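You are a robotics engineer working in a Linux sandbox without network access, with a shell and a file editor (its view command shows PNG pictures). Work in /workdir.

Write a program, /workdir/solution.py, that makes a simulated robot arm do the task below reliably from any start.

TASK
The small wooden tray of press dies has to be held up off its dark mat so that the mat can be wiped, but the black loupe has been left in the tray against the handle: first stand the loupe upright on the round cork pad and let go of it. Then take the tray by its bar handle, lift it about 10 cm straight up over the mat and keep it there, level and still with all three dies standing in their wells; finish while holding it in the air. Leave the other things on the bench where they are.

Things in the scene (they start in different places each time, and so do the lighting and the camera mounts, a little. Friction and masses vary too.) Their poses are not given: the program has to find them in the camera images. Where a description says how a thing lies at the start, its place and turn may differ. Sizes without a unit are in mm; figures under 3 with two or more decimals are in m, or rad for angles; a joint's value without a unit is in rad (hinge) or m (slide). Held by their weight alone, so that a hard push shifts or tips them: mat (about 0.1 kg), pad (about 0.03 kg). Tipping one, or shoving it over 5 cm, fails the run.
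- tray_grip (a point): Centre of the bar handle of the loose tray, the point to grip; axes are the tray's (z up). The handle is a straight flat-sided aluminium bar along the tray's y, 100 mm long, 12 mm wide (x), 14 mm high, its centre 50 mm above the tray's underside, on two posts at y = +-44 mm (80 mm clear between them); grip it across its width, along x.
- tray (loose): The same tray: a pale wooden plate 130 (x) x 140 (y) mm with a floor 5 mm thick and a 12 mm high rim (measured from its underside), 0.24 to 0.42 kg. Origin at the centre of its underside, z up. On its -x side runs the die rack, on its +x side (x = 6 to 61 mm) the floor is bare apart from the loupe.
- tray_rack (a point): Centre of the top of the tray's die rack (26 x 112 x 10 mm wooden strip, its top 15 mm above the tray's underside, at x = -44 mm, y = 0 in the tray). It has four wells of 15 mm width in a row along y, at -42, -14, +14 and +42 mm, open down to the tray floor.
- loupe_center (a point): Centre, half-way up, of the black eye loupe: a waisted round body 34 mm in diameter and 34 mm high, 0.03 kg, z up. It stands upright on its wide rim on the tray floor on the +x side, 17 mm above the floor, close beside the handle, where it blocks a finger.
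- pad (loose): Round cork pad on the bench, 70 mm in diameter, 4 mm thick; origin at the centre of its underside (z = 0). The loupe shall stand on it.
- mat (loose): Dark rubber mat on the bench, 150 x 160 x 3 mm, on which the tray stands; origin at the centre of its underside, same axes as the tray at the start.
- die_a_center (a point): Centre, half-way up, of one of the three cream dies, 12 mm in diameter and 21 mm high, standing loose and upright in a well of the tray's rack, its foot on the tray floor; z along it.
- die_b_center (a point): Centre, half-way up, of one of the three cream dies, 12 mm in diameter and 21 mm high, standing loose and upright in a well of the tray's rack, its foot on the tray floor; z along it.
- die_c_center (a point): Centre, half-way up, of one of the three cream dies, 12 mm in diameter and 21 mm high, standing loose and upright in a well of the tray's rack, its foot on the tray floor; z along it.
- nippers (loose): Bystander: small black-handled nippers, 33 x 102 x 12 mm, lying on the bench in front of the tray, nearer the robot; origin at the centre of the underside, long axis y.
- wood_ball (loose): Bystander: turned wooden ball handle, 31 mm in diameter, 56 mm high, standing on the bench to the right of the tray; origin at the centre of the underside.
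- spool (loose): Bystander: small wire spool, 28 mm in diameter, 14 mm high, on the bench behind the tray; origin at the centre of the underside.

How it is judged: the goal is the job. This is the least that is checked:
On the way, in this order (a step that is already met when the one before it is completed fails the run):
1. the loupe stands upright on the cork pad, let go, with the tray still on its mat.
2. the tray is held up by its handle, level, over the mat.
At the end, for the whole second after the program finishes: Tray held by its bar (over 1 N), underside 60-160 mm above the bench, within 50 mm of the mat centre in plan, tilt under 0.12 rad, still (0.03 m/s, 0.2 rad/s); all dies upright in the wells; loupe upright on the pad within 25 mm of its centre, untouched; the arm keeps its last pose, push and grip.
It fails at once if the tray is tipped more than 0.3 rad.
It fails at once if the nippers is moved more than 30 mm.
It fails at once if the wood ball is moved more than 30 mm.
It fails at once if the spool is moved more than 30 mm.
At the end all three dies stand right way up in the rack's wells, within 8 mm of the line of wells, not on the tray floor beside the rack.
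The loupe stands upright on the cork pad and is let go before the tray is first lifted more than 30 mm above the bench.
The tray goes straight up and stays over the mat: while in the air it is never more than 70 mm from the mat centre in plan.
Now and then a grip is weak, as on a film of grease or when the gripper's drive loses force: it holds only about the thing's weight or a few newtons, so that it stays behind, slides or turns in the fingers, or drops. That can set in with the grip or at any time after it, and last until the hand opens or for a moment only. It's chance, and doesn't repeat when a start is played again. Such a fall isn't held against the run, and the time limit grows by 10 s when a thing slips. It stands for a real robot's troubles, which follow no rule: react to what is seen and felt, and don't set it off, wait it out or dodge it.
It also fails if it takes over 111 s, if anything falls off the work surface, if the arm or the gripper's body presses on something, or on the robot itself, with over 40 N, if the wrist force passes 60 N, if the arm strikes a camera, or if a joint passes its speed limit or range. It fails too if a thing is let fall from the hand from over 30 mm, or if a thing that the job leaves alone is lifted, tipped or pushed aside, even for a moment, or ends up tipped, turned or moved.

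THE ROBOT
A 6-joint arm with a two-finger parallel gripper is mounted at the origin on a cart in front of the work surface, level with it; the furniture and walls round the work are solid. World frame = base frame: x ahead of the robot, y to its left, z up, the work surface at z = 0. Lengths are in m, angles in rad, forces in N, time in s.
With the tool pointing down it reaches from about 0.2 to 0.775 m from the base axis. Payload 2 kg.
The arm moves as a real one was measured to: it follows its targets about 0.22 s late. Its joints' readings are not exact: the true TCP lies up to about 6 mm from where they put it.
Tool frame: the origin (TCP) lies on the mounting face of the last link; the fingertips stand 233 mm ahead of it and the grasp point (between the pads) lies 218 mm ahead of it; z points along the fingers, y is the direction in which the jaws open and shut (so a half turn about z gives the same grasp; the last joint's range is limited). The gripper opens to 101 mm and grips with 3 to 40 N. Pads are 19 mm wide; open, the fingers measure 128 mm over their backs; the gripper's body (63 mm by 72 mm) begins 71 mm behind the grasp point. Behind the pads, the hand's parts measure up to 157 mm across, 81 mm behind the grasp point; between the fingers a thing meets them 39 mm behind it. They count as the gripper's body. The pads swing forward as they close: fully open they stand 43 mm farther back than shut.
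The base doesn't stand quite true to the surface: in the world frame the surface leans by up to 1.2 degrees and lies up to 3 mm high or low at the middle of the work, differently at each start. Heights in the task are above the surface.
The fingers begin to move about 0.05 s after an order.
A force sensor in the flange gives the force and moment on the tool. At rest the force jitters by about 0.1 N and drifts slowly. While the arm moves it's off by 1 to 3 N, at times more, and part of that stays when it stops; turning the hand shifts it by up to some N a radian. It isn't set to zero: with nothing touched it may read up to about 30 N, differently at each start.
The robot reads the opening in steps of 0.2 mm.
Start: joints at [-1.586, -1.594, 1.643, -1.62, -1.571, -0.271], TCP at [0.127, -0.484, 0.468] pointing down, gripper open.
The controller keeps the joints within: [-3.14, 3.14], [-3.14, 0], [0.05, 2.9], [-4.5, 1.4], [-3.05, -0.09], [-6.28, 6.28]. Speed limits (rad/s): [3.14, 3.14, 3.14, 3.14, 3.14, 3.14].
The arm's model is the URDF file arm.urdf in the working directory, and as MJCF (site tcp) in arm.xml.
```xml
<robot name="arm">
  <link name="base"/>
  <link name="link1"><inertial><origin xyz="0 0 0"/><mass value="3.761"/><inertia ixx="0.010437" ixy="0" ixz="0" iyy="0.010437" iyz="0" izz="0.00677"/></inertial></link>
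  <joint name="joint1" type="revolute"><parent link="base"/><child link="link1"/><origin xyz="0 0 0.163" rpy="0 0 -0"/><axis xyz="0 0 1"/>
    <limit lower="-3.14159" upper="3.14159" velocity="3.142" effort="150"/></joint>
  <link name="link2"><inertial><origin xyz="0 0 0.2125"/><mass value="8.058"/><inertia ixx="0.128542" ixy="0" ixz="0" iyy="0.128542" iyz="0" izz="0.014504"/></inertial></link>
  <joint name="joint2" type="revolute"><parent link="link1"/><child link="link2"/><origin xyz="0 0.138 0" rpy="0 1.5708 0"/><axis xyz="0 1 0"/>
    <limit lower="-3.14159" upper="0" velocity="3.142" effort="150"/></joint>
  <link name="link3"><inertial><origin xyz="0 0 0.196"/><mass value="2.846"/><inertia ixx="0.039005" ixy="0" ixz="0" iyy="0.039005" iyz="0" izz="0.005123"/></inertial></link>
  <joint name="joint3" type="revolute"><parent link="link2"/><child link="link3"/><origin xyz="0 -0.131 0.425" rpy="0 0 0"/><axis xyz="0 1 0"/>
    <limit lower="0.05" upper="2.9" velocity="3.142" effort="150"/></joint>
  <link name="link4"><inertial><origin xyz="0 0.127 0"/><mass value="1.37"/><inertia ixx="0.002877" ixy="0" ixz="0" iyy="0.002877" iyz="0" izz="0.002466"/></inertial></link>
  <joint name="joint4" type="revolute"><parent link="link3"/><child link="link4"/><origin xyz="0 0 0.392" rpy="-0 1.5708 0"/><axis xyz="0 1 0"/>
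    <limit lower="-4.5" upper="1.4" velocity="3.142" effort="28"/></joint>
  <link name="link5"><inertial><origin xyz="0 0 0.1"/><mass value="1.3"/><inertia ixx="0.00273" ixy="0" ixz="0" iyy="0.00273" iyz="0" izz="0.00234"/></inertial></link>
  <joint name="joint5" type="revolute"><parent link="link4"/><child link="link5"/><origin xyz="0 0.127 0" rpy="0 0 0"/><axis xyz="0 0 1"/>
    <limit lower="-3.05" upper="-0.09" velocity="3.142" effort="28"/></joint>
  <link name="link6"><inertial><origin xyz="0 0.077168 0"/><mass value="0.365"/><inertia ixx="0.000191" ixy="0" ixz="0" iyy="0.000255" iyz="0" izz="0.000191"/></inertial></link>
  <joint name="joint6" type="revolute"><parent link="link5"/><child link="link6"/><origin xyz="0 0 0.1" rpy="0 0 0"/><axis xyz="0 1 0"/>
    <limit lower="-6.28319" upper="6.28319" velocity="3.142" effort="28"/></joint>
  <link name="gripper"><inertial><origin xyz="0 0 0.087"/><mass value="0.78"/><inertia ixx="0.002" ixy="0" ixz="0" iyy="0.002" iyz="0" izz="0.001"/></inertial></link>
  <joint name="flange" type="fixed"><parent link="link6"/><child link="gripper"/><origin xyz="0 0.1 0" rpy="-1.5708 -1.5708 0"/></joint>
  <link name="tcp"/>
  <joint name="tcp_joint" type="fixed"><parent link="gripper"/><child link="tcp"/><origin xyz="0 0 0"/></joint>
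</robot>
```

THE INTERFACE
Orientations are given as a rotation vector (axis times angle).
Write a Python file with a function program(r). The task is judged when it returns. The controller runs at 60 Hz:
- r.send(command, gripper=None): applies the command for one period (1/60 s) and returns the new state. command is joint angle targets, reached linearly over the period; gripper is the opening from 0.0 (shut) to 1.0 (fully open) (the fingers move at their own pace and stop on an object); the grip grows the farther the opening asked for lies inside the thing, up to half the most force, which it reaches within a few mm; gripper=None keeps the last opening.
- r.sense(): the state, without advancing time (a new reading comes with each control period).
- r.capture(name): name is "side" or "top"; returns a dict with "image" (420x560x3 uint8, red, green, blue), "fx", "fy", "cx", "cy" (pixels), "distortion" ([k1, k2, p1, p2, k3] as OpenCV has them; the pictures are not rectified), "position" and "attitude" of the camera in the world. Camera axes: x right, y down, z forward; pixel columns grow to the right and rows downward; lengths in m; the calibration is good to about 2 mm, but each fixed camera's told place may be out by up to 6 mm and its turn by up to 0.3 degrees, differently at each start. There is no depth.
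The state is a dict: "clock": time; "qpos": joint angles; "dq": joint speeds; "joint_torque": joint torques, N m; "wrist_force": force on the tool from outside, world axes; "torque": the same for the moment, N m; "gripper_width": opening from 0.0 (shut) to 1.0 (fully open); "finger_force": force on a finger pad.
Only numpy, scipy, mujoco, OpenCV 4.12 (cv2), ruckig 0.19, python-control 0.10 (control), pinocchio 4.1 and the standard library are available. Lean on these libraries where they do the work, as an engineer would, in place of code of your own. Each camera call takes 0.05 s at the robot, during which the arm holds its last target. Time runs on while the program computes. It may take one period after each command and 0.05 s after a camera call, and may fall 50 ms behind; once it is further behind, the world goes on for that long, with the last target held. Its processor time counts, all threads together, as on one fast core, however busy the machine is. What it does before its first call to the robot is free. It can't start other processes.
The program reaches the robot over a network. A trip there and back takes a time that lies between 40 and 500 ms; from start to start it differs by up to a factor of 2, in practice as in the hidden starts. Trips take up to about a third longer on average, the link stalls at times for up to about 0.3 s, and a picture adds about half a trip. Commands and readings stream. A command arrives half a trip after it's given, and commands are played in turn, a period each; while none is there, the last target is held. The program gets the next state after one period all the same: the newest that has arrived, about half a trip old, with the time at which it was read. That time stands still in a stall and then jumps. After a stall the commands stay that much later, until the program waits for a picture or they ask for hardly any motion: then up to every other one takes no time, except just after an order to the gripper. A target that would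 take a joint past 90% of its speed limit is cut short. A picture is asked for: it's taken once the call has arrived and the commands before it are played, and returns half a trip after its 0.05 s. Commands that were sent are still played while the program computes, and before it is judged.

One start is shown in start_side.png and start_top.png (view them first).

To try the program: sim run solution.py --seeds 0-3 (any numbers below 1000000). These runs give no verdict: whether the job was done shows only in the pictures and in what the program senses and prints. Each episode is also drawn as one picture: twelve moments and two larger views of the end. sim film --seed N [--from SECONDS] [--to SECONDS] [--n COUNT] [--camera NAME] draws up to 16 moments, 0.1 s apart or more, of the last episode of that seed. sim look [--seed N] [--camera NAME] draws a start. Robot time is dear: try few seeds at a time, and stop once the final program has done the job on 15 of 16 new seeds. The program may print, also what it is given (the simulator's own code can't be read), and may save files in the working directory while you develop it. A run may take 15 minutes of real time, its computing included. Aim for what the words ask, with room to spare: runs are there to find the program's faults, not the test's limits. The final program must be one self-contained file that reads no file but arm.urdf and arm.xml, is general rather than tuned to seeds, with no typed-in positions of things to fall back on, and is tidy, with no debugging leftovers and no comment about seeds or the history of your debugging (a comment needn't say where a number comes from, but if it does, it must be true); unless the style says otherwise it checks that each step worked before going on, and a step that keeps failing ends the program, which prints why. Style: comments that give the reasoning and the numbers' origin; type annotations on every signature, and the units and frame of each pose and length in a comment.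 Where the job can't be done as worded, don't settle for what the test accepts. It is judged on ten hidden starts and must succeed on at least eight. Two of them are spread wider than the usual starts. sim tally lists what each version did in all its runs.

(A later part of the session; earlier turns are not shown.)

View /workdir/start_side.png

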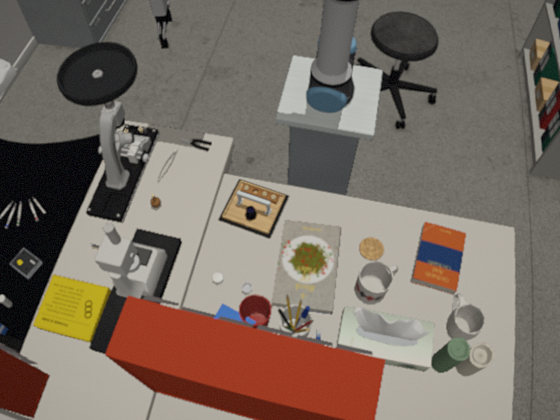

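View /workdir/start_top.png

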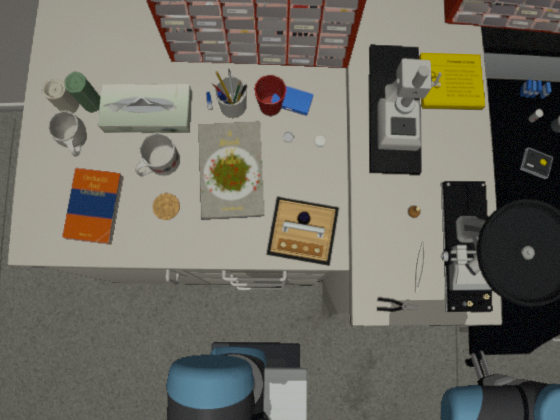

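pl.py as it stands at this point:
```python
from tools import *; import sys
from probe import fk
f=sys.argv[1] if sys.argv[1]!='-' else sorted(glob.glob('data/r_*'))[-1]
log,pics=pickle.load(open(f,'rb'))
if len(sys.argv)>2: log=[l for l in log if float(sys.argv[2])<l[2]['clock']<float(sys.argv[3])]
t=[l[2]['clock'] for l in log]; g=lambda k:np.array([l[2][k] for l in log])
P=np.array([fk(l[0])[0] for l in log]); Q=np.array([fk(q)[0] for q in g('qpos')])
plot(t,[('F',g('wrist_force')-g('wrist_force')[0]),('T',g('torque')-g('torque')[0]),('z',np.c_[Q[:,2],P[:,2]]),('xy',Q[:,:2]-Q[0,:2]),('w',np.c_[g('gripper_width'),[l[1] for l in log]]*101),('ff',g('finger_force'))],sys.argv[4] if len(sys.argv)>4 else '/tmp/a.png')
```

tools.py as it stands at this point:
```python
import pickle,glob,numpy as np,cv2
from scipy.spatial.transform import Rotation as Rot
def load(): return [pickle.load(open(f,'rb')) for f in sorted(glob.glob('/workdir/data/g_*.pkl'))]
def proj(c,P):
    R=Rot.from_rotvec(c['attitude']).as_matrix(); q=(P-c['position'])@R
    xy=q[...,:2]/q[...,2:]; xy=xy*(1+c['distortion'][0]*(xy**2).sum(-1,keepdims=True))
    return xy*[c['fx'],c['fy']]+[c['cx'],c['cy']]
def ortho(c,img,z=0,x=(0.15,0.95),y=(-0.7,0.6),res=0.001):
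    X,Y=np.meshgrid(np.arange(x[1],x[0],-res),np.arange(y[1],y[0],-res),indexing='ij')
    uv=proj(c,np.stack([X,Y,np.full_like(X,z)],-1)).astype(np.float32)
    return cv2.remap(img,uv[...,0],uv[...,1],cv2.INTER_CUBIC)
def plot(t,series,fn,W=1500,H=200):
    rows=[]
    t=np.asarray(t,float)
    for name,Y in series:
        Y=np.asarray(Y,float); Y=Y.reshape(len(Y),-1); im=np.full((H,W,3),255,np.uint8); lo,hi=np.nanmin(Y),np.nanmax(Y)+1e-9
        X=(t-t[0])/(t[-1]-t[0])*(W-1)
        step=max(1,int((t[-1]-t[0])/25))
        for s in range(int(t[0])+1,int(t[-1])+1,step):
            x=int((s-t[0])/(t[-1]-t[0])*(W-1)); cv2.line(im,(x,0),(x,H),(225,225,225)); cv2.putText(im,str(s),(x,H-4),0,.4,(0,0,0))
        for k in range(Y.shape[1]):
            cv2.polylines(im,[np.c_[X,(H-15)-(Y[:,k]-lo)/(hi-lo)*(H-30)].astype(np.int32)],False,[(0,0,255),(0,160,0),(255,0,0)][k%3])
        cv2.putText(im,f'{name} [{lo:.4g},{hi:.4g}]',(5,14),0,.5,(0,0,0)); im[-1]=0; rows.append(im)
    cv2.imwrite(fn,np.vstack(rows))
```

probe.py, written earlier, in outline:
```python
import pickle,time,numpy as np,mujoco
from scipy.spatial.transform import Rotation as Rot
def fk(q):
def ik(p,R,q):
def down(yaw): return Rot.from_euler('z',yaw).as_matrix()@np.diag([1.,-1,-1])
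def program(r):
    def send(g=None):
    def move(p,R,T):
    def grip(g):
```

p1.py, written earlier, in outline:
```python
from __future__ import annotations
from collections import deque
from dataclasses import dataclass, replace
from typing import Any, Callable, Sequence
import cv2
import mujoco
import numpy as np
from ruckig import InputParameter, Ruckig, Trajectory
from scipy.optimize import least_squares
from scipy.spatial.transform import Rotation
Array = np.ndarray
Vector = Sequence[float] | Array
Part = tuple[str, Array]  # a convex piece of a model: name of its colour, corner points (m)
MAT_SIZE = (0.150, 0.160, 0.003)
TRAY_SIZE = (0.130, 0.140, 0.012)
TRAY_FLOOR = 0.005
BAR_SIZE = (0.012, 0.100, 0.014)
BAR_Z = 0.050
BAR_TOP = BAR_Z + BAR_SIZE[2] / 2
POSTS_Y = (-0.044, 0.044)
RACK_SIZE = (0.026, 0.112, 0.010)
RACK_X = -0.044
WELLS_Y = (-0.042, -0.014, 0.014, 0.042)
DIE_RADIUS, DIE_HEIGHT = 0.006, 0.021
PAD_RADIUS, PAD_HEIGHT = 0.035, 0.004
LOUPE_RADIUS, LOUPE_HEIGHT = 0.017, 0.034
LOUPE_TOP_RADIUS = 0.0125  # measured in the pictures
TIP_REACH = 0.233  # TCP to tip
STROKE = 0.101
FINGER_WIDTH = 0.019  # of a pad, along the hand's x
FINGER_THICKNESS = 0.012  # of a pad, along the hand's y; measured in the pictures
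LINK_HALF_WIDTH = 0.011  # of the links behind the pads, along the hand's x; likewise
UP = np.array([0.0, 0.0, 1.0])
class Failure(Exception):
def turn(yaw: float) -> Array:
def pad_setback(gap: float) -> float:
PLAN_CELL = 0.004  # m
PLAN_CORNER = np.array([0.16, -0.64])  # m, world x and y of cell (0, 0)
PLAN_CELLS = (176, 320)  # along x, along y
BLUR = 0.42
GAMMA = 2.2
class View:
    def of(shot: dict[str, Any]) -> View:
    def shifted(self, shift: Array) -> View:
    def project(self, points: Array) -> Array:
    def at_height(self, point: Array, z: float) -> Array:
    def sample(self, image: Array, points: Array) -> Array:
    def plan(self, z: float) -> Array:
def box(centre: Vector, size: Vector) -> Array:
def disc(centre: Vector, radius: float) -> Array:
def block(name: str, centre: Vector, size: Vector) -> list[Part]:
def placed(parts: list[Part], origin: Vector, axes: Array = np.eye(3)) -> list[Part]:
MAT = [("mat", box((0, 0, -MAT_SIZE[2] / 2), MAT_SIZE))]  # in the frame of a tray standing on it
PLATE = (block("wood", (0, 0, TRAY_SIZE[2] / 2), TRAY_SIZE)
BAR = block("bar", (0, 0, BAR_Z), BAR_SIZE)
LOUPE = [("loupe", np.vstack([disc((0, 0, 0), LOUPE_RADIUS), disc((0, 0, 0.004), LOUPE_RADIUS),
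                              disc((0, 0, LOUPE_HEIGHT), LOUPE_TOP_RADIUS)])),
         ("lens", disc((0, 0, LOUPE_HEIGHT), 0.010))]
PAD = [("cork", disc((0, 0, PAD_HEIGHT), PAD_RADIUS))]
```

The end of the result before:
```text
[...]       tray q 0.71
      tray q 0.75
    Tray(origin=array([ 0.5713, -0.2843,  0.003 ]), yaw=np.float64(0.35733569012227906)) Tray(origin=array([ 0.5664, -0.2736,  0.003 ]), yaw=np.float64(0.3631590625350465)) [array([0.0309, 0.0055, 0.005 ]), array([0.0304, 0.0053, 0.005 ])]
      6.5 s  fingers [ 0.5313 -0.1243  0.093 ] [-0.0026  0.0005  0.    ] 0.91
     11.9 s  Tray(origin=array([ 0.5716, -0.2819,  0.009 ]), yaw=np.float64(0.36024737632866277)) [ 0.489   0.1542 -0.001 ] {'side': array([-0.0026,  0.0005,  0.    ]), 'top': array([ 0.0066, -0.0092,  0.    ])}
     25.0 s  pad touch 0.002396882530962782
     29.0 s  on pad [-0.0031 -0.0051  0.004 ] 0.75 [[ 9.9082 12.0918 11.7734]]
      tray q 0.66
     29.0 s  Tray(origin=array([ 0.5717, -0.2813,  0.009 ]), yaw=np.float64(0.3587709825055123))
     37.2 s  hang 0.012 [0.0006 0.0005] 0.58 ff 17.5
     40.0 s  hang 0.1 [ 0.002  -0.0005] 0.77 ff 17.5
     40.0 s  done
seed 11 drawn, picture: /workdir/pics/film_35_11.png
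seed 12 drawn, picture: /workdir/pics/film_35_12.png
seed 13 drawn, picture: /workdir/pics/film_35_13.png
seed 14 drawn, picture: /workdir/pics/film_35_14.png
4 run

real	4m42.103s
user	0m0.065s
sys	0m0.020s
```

```bash
cd /workdir; python pl.py data/r_1799218737000834555.pkl 0 60 /tmp/a.png
cat > pv.py <<'E'
from tools import *; import sys
from probe import fk
rows=[]
for f in sys.argv[1:]:
    log,pics=pickle.load(open(f,'rb')); o=[]
    for n,s,c in [p for p in pics if p[0]=='side'][1:][-5:] if len(sys.argv)>2 else pics[2:]:
        p=fk(s['qpos'])[0]; u,v=proj(c,np.r_[p[:2],.04]); im=cv2.warpAffine(c['image'],np.array([[3.2,0,160-3.2*u],[0,3.2,180-3.2*v]]),(320,320),flags=cv2.INTER_CUBIC); cv2.putText(im,'%s %.1f'%(n,s['clock']),(2,14),0,.5,(255,255,0)); o.append(im)
    while len(o)%5: o.append(0*o[0])
    rows+=[np.hstack(o[i:i+5]) for i in range(0,len(o),5)]
cv2.imwrite('/tmp/b.png',np.vstack(rows)[...,::-1])
E
python pv.py data/r_1799218737000834555.pkl data/r_1799218736992986077.pkl data/r_1799218736987176667.pkl data/r_1799218736962055669.pkl
```

View /tmp/a.png

View /tmp/b.png

View /workdir/pics/film_35_11.png

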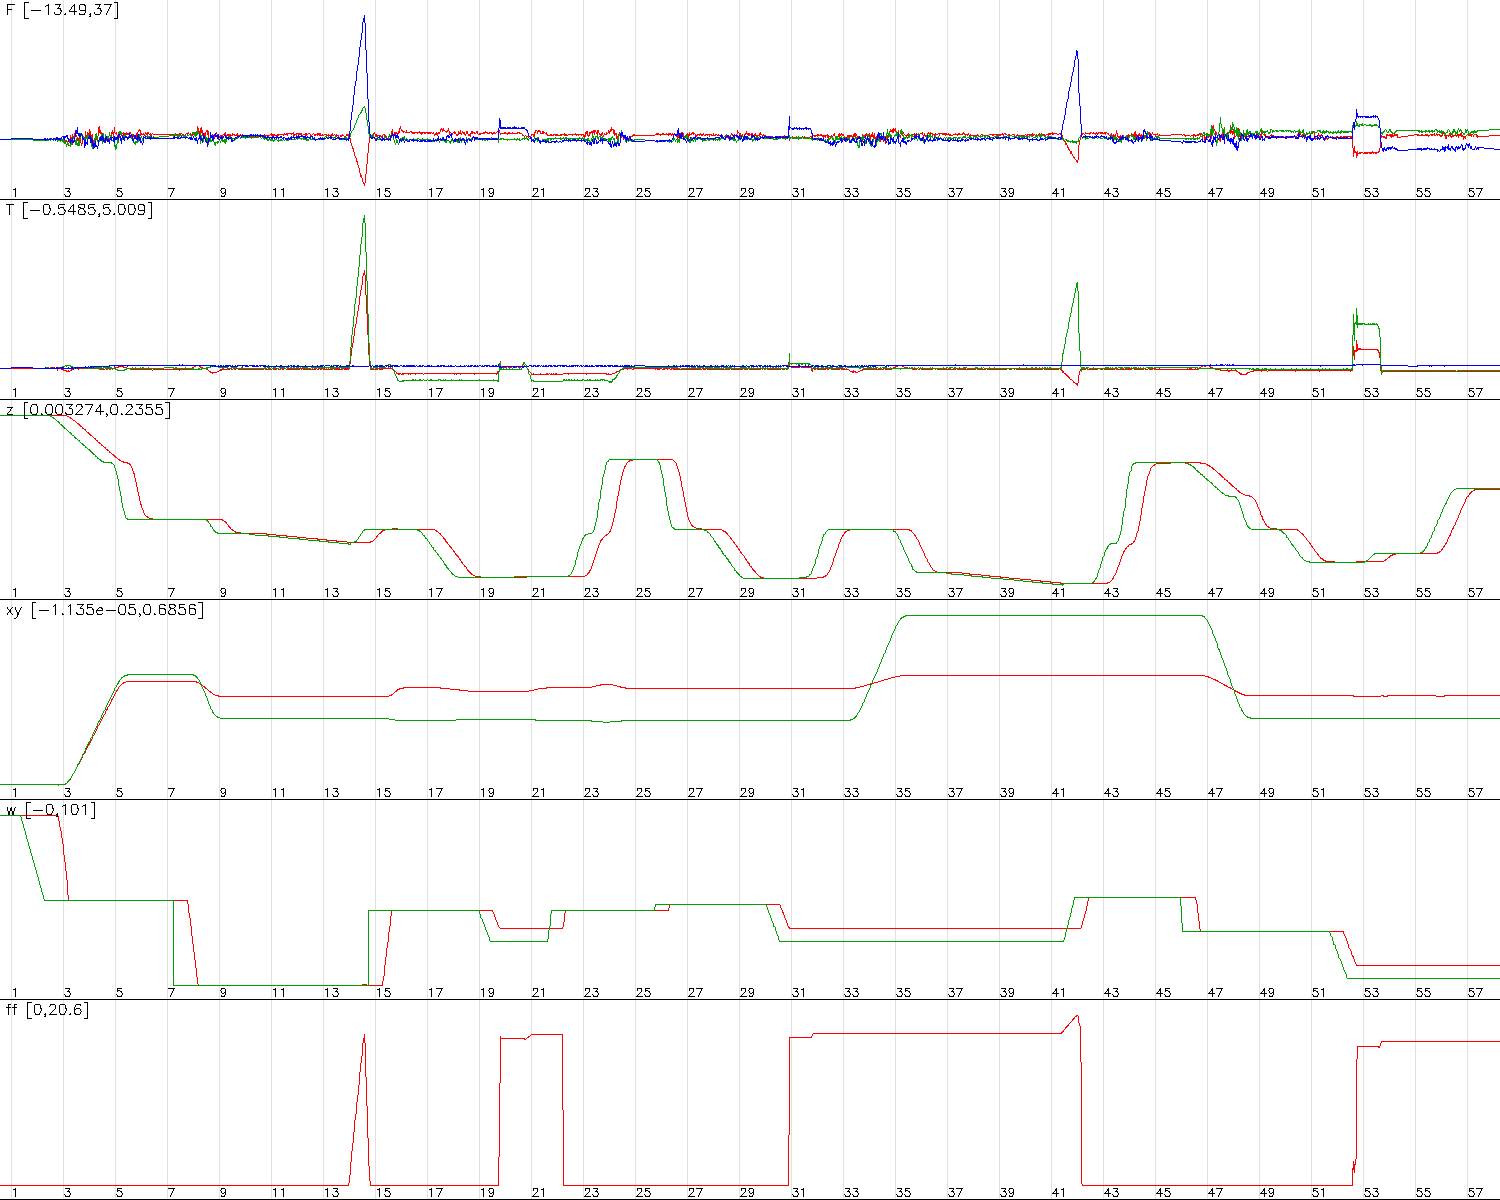

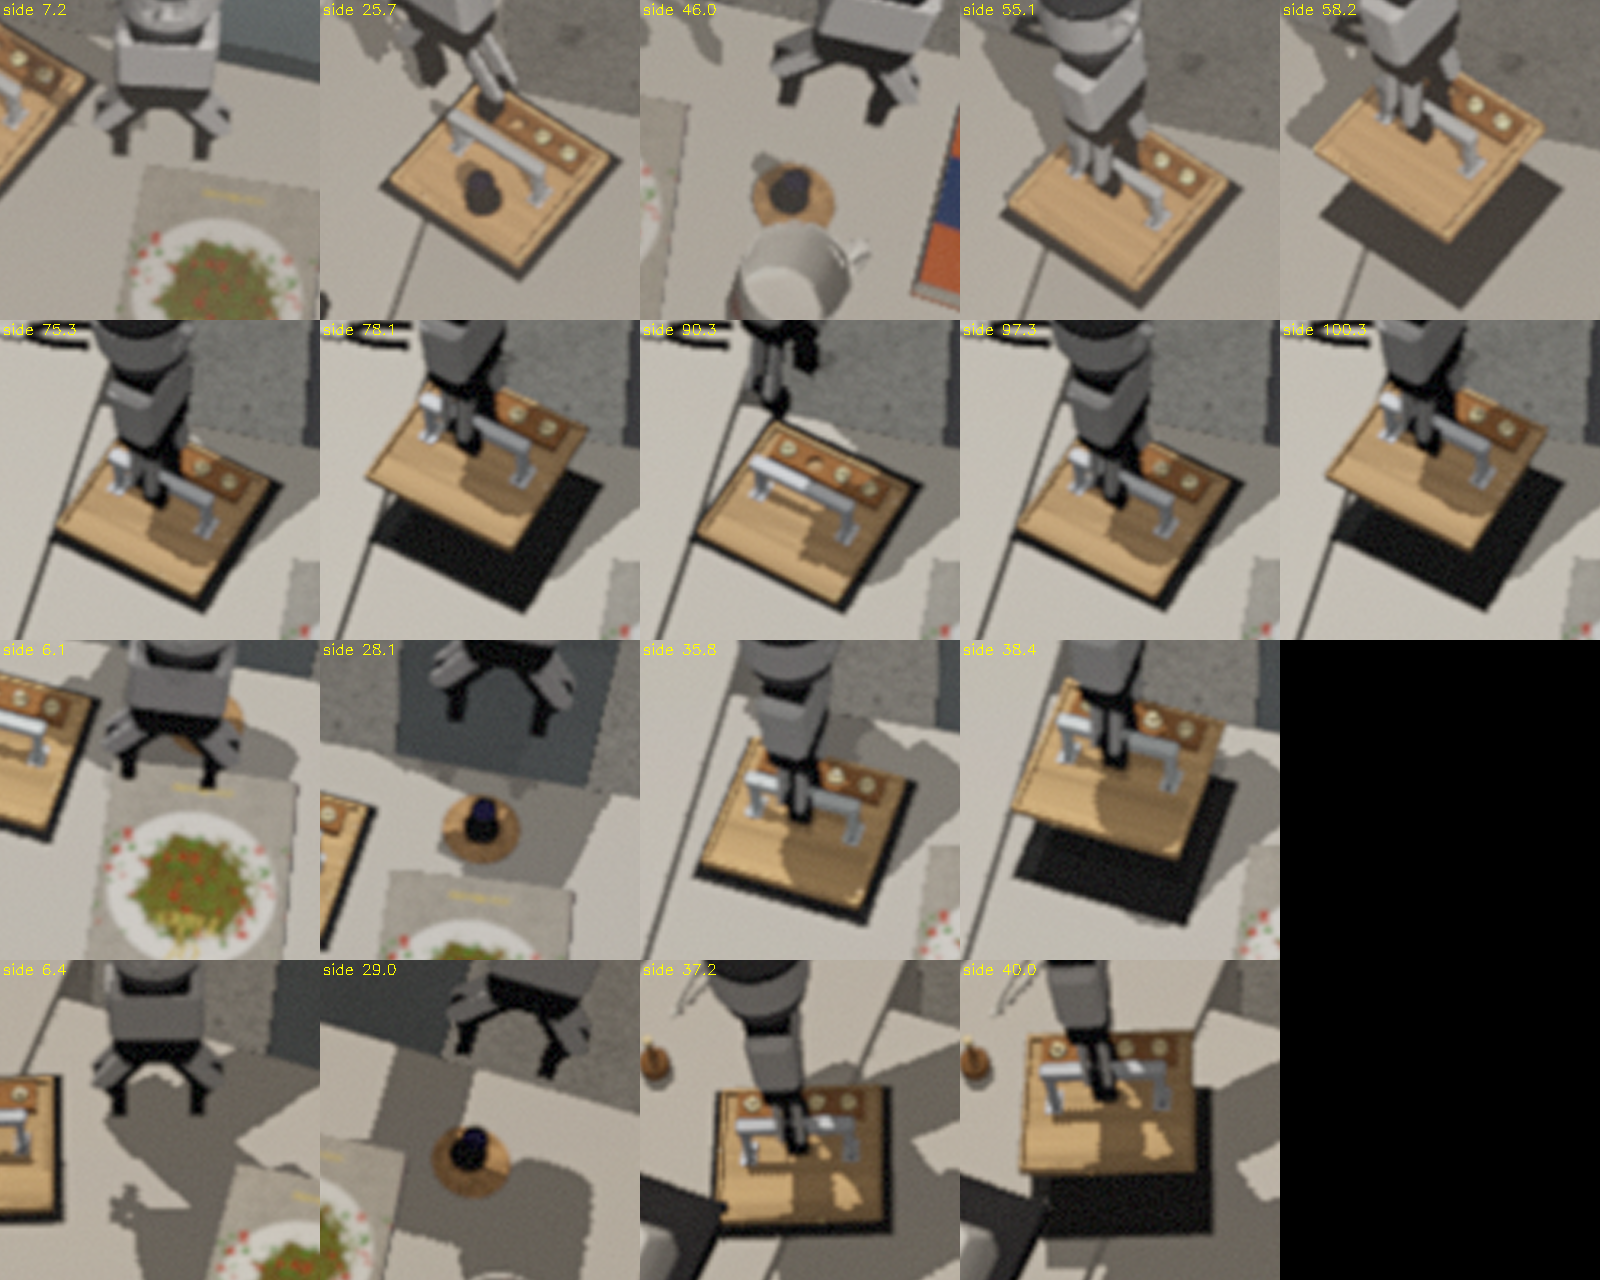

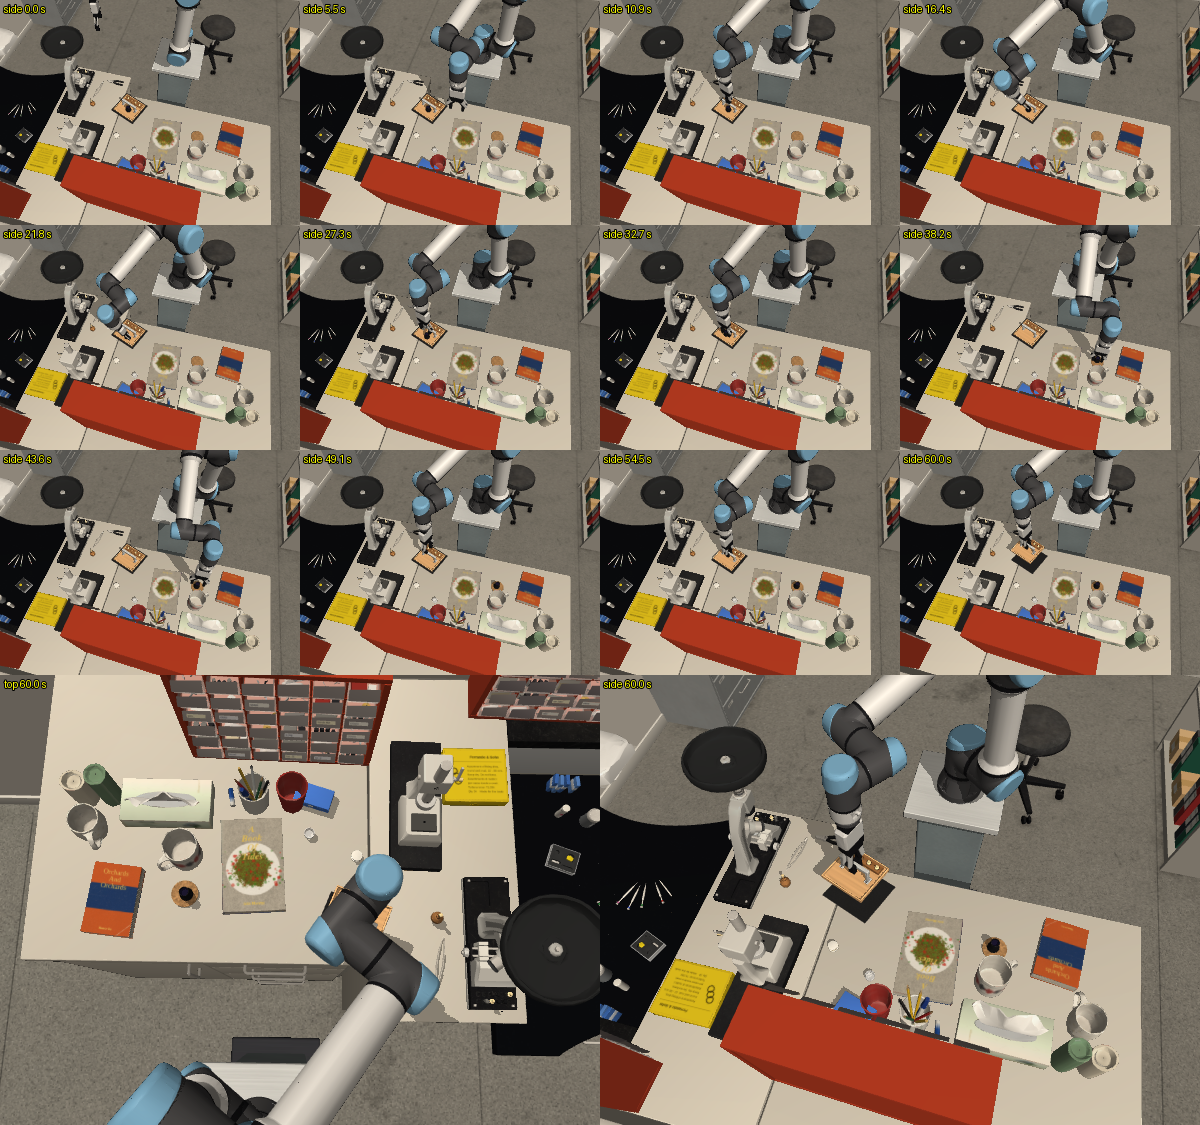

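```bash
cd /workdir; cat > t4.py <<'E'
from p1 import *; import pickle,tools,time
from probe import fk
np.set_printoptions(precision=3,suppress=True,linewidth=200)
runs=[('1799218737000834555',[0.4843, -0.2168,  0.0046],-.377,[-0.0019,0.0007,0]),('1799218736992986077',[0.4928, -0.1758,  0.0085],-.261,[.0053,-.001,0]),('1799218736987176667',[0.5208, -0.1646,  0.0068],-.0985,[.0105,-.0013,0]),('1799218736962055669',[0.5716, -0.2819,  0.009],.36,[-.0026,.0005,0])]
def tray_sag(side,tray,mat,lifted,g=None):
    def model(p):
        axes = turn(tray.yaw) @ Rotation.from_rotvec((p[1], 0, 0)).as_matrix()
        bar = tray.to_world((0, 0, BAR_Z + lifted - p[0]))
        return mat.model(MAT) + placed(PLATE+BAR, bar - BAR_Z * axes[:, 2], axes)
    area = pixels_round(side, tray.to_world(box((0, 0, lifted), (0.14, 0.15, 0.03))), 1)
    hand = tray.to_world(np.vstack([box((0,0,lifted+.03),(.04,.022,0)),box((0,0,lifted+.07),(.085,.03,0)),box((0,0,lifted+.2),(.1,.08,0))]))
    pixels = area[coverage(side.project(hand), area) < 0.01]
    return fit(side, model, np.array([g,0.]), pixels)
for f,o,yaw,sh in runs:
    log,pics=pickle.load(open(f'data/r_{f}.pkl','rb')); mat=Tray(np.array(o),yaw)
    for n,s,c in pics:
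        if s['finger_force']>5:
            tip,R=fk(s['qpos']); tr=Tray(np.r_[tip[:2],o[2]],np.arctan2(R[1,0],R[0,0])-np.pi/2); lifted=tip[2]-o[2]-.03
            v=View.of(c).shifted(np.array(sh)); print(f[-3:],round(lifted,3),*[(tray_sag(v,tr,mat,lifted,g)) for g in (0,-.012,.012)])
    # first contact on the bar, and the hanging moment
    prev=None
    for i,(q,g,s) in enumerate(log):
        if g<.3 and g>0 and s['finger_force']>0 and log[i-1][2]['finger_force']==0 and s['gripper_width']<.25:
            tip,R=fk(s['qpos']); T0=np.mean([l[2]['torque'] for l in log[i-20:i-2]],0); dT=log[i+2][2]['torque']-T0
            print('   contact gap',round(s['gripper_width']*101,1),'prev',round(log[i-1][2]['gripper_width']*101,1),'dT tool',dT@R,'hang dT',(np.mean([l[2]['torque'] for l in log[i+150:i+170]],0)-T0)@R)
# dies and lens
for i,d in enumerate(tools.load()):
    top,side=View.of(d['top'][0]),View.of(d['side'][0]); t=fit_tray(side,search_tray(top)); l=search_loupe_in_tray(side,t); t=fit_tray(side,t,l)
    lp,q=fit_loupe(side,t.to_world(l),t.model(PLATE),t.model(BAR))
    im=cv2.GaussianBlur(side.image,(0,0),.8)
    w=side.sample(im,t.to_world([(RACK_X,y,.025) for y in WELLS_Y])); k=side.sample(im,t.to_world([(RACK_X,y,.015) for y in (-.028,0,.028)]))
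    im=cv2.GaussianBlur(side.image,(0,0),1.2); a=side.sample(im,lp+np.array([(0,0,.034),(0,0,0.004)]))
    print(i,'dies',w[:,1]/w[:,0]-np.median(k[:,1]/k[:,0]),'lens',(a[:,2]-a[:,1]).round(),a.round()[1],t.to_local(lp)*1e3)
E
OMP_NUM_THREADS=1 OPENBLAS_NUM_THREADS=1 python t4.py | sed 's/np.float64//g; s/array//g' | grep -v "tray q"
```

```text
555 0.012 (([ 0.004, -0.07 ]), (0.9143232440856067)) (([ 0.004, -0.07 ]), (0.9142056434844948)) (([ 0.004, -0.068]), (0.914523174381552))
555 0.1 (([ 0.005, -0.075]), (0.8663107093350376)) (([ 0.005, -0.075]), (0.8663293613287606)) (([ 0.005, -0.075]), (0.8663527652981214))
   contact gap 17.2 prev 17.7 dT tool [ 1.447  0.067 -0.012] hang dT [-0.052  0.     0.006]
077 0.012 (([ 0.005, -0.068]), (0.7021167076371658)) (([ 0.001, -0.079]), (0.6933869932097172)) (([ 0.007, -0.069]), (0.7020932615288096))
077 0.1 (([ 0.007, -0.02 ]), (0.7323004091283211)) (([-0.003, -0.099]), (0.6905218786747178)) (([ 0.007, -0.02 ]), (0.7322250795416407))
077 0.012 (([ 0.007, -0.049]), (0.6788629440298592)) (([-0.005, -0.033]), (0.6419147801402469)) (([ 0.008, -0.054]), (0.6775697012749902))
077 0.1 (([ 0.008, -0.002]), (0.7293465988569465)) (([-0.004, -0.06 ]), (0.6712263950469999)) (([ 0.008, -0.002]), (0.729344231100614))
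077 0.012 (([ 0.007, -0.055]), (0.7141020247663712)) (([ 0.002, -0.067]), (0.6944551406527582)) (([ 0.007, -0.054]), (0.7140179356619505))
077 0.1 (([ 0.007, -0.005]), (0.7311282449797956)) (([-0.004, -0.053]), (0.6728287681468204)) (([ 0.008, -0.008]), (0.7310905936307711))
   contact gap 17.0 prev 17.7 dT tool [ 1.6    0.058 -0.023] hang dT [ 0.651  0.056 -0.018]
   contact gap 11.9 prev 12.9 dT tool [ 1.615  0.283 -0.027] hang dT [-0.087  0.016 -0.018]
   contact gap 17.7 prev 18.4 dT tool [ 1.065  0.021 -0.008] hang dT [-0.072 -0.017  0.008]
   contact gap 17.2 prev 17.9 dT tool [ 1.523  0.055 -0.018] hang dT [-0.078 -0.005 -0.005]
667 0.012 (([-0.003, -0.034]), (0.656000949084686)) (([-0.003, -0.031]), (0.6557535745105442)) (([ 0.006, -0.053]), (0.6472973369436075))
667 0.1 (([-0.   , -0.037]), (0.7017192185872978)) (([-0.   , -0.036]), (0.70171970195961)) (([ 0.005, -0.037]), (0.7041335328185983))
   contact gap 15.9 prev 16.5 dT tool [ 1.514  0.082 -0.043] hang dT [-0.036  0.027  0.006]
669 0.012 (([ 0.004, -0.049]), (0.536300423890246)) (([ 0.004, -0.049]), (0.5362944554482336)) (([ 0.01 , -0.051]), (0.530092743902641))
669 0.1 (([ 0.007, -0.007]), (0.7222045048546908)) (([ 0.006, -0.007]), (0.722197170094397)) (([ 0.007, -0.008]), (0.7222765335250829))
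   contact gap 15.9 prev 16.5 dT tool [ 3.304  1.218 -0.003] hang dT [-0.069 -0.027  0.006]
0 dies [ 0.161 -0.002  0.162  0.161] lens [22.  6.] [16. 14. 19.] [28.805  3.983  5.   ]
1 dies [0.188 0.015 0.227 0.206] lens [21.  4.] [20. 19. 24.] [28.275 -2.51   5.   ]
2 dies [0.206 0.016 0.194 0.194] lens [25.  7.] [18. 18. 24.] [15.416  2.023  5.   ]
3 dies [ 0.166 -0.011  0.187  0.195] lens [22.  4.] [16. 16. 20.] [27.031 -7.223  5.   ]
4 dies [0.193 0.022 0.199 0.199] lens [ 7. -5.] [52. 51. 45.] [36.303 13.434  5.   ]
5 dies [0.195 0.02  0.224 0.254] lens [25.  4.] [14. 13. 17.] [29.966 -0.198  5.   ]
6 dies [0.194 0.018 0.205 0.199] lens [27.  6.] [18. 17. 23.] [28.513 -8.017  5.   ]
7 dies [0.191 0.011 0.206 0.21 ] lens [22.  1.] [30. 27. 29.] [25.665 -2.703  5.   ]
8 dies [0.154 0.005 0.143 0.145] lens [ 3. -6.] [67. 60. 54.] [15.866  5.112  5.   ]
9 dies [0.147 0.033 0.15  0.163] lens [ -3. -10.] [88. 78. 68.] [28.336  7.007  5.   ]
10 dies [0.195 0.037 0.199 0.195] lens [ 2. -9.] [67. 66. 57.] [29.282  2.617  5.   ]
11 dies [0.189 0.035 0.175 0.179] lens [ 8. -3.] [63. 57. 54.] [11.869 -7.634  5.   ]
12 dies [ 0.18  -0.014  0.177  0.177] lens [24.  1.] [10. 10. 12.] [30.949  5.456  5.   ]
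13 dies [ 0.188 -0.008  0.194  0.198] lens [14.  4.] [13. 13. 17.] [ 6.287 -1.055  5.   ]
14 dies [0.199 0.011 0.196 0.201] lens [23.  4.] [18. 18. 21.] [30.3   -6.072  5.   ]
15 dies [ 0.151 -0.023  0.166  0.202] lens [22.  3.] [ 8.  7. 10.] [15.961  2.713  5.   ]
16 dies [0.199 0.011 0.201 0.201] lens [20.  2.] [14. 14. 16.] [32.354  3.205  5.   ]
17 dies [ 0.228 -0.006  0.217  0.192] lens [23.  3.] [12. 11. 14.] [32.731 -9.575  5.   ]
18 dies [0.159 0.02  0.173 0.186] lens [23.  5.] [15. 15. 20.] [14.738  2.005  5.   ]
19 dies [ 0.185 -0.007  0.195  0.191] lens [19.  4.] [14. 13. 16.] [11.989  4.873  5.   ]
20 dies [ 0.205 -0.003  0.192  0.199] lens [24.  3.] [12. 11. 14.] [29.829 -8.497  5.   ]
21 dies [ 0.199 -0.01   0.177  0.183] lens [23.  3.] [15. 16. 18.] [ 35.299 -13.503   5.   ]
22 dies [0.21  0.062 0.22  0.222] lens [ 3. -6.] [64. 61. 56.] [ 30.712 -11.733   5.   ]
23 dies [0.218 0.008 0.216 0.207] lens [21.  2.] [20. 20. 22.] [32.752  5.055  5.   ]
24 dies [0.189 0.016 0.186 0.205] lens [27.  5.] [15. 14. 19.] [14.643  3.631  5.   ]
25 dies [0.129 0.025 0.152 0.145] lens [ 5. -4.] [47. 41. 37.] [25.97   6.852  5.   ]
26 dies [ 0.166 -0.003  0.191  0.169] lens [24.  6.] [14. 12. 18.] [31.327 10.481  5.   ]
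27 dies [0.188 0.009 0.217 0.212] lens [27.  7.] [15. 15. 21.] [29.695 10.657  5.   ]
```

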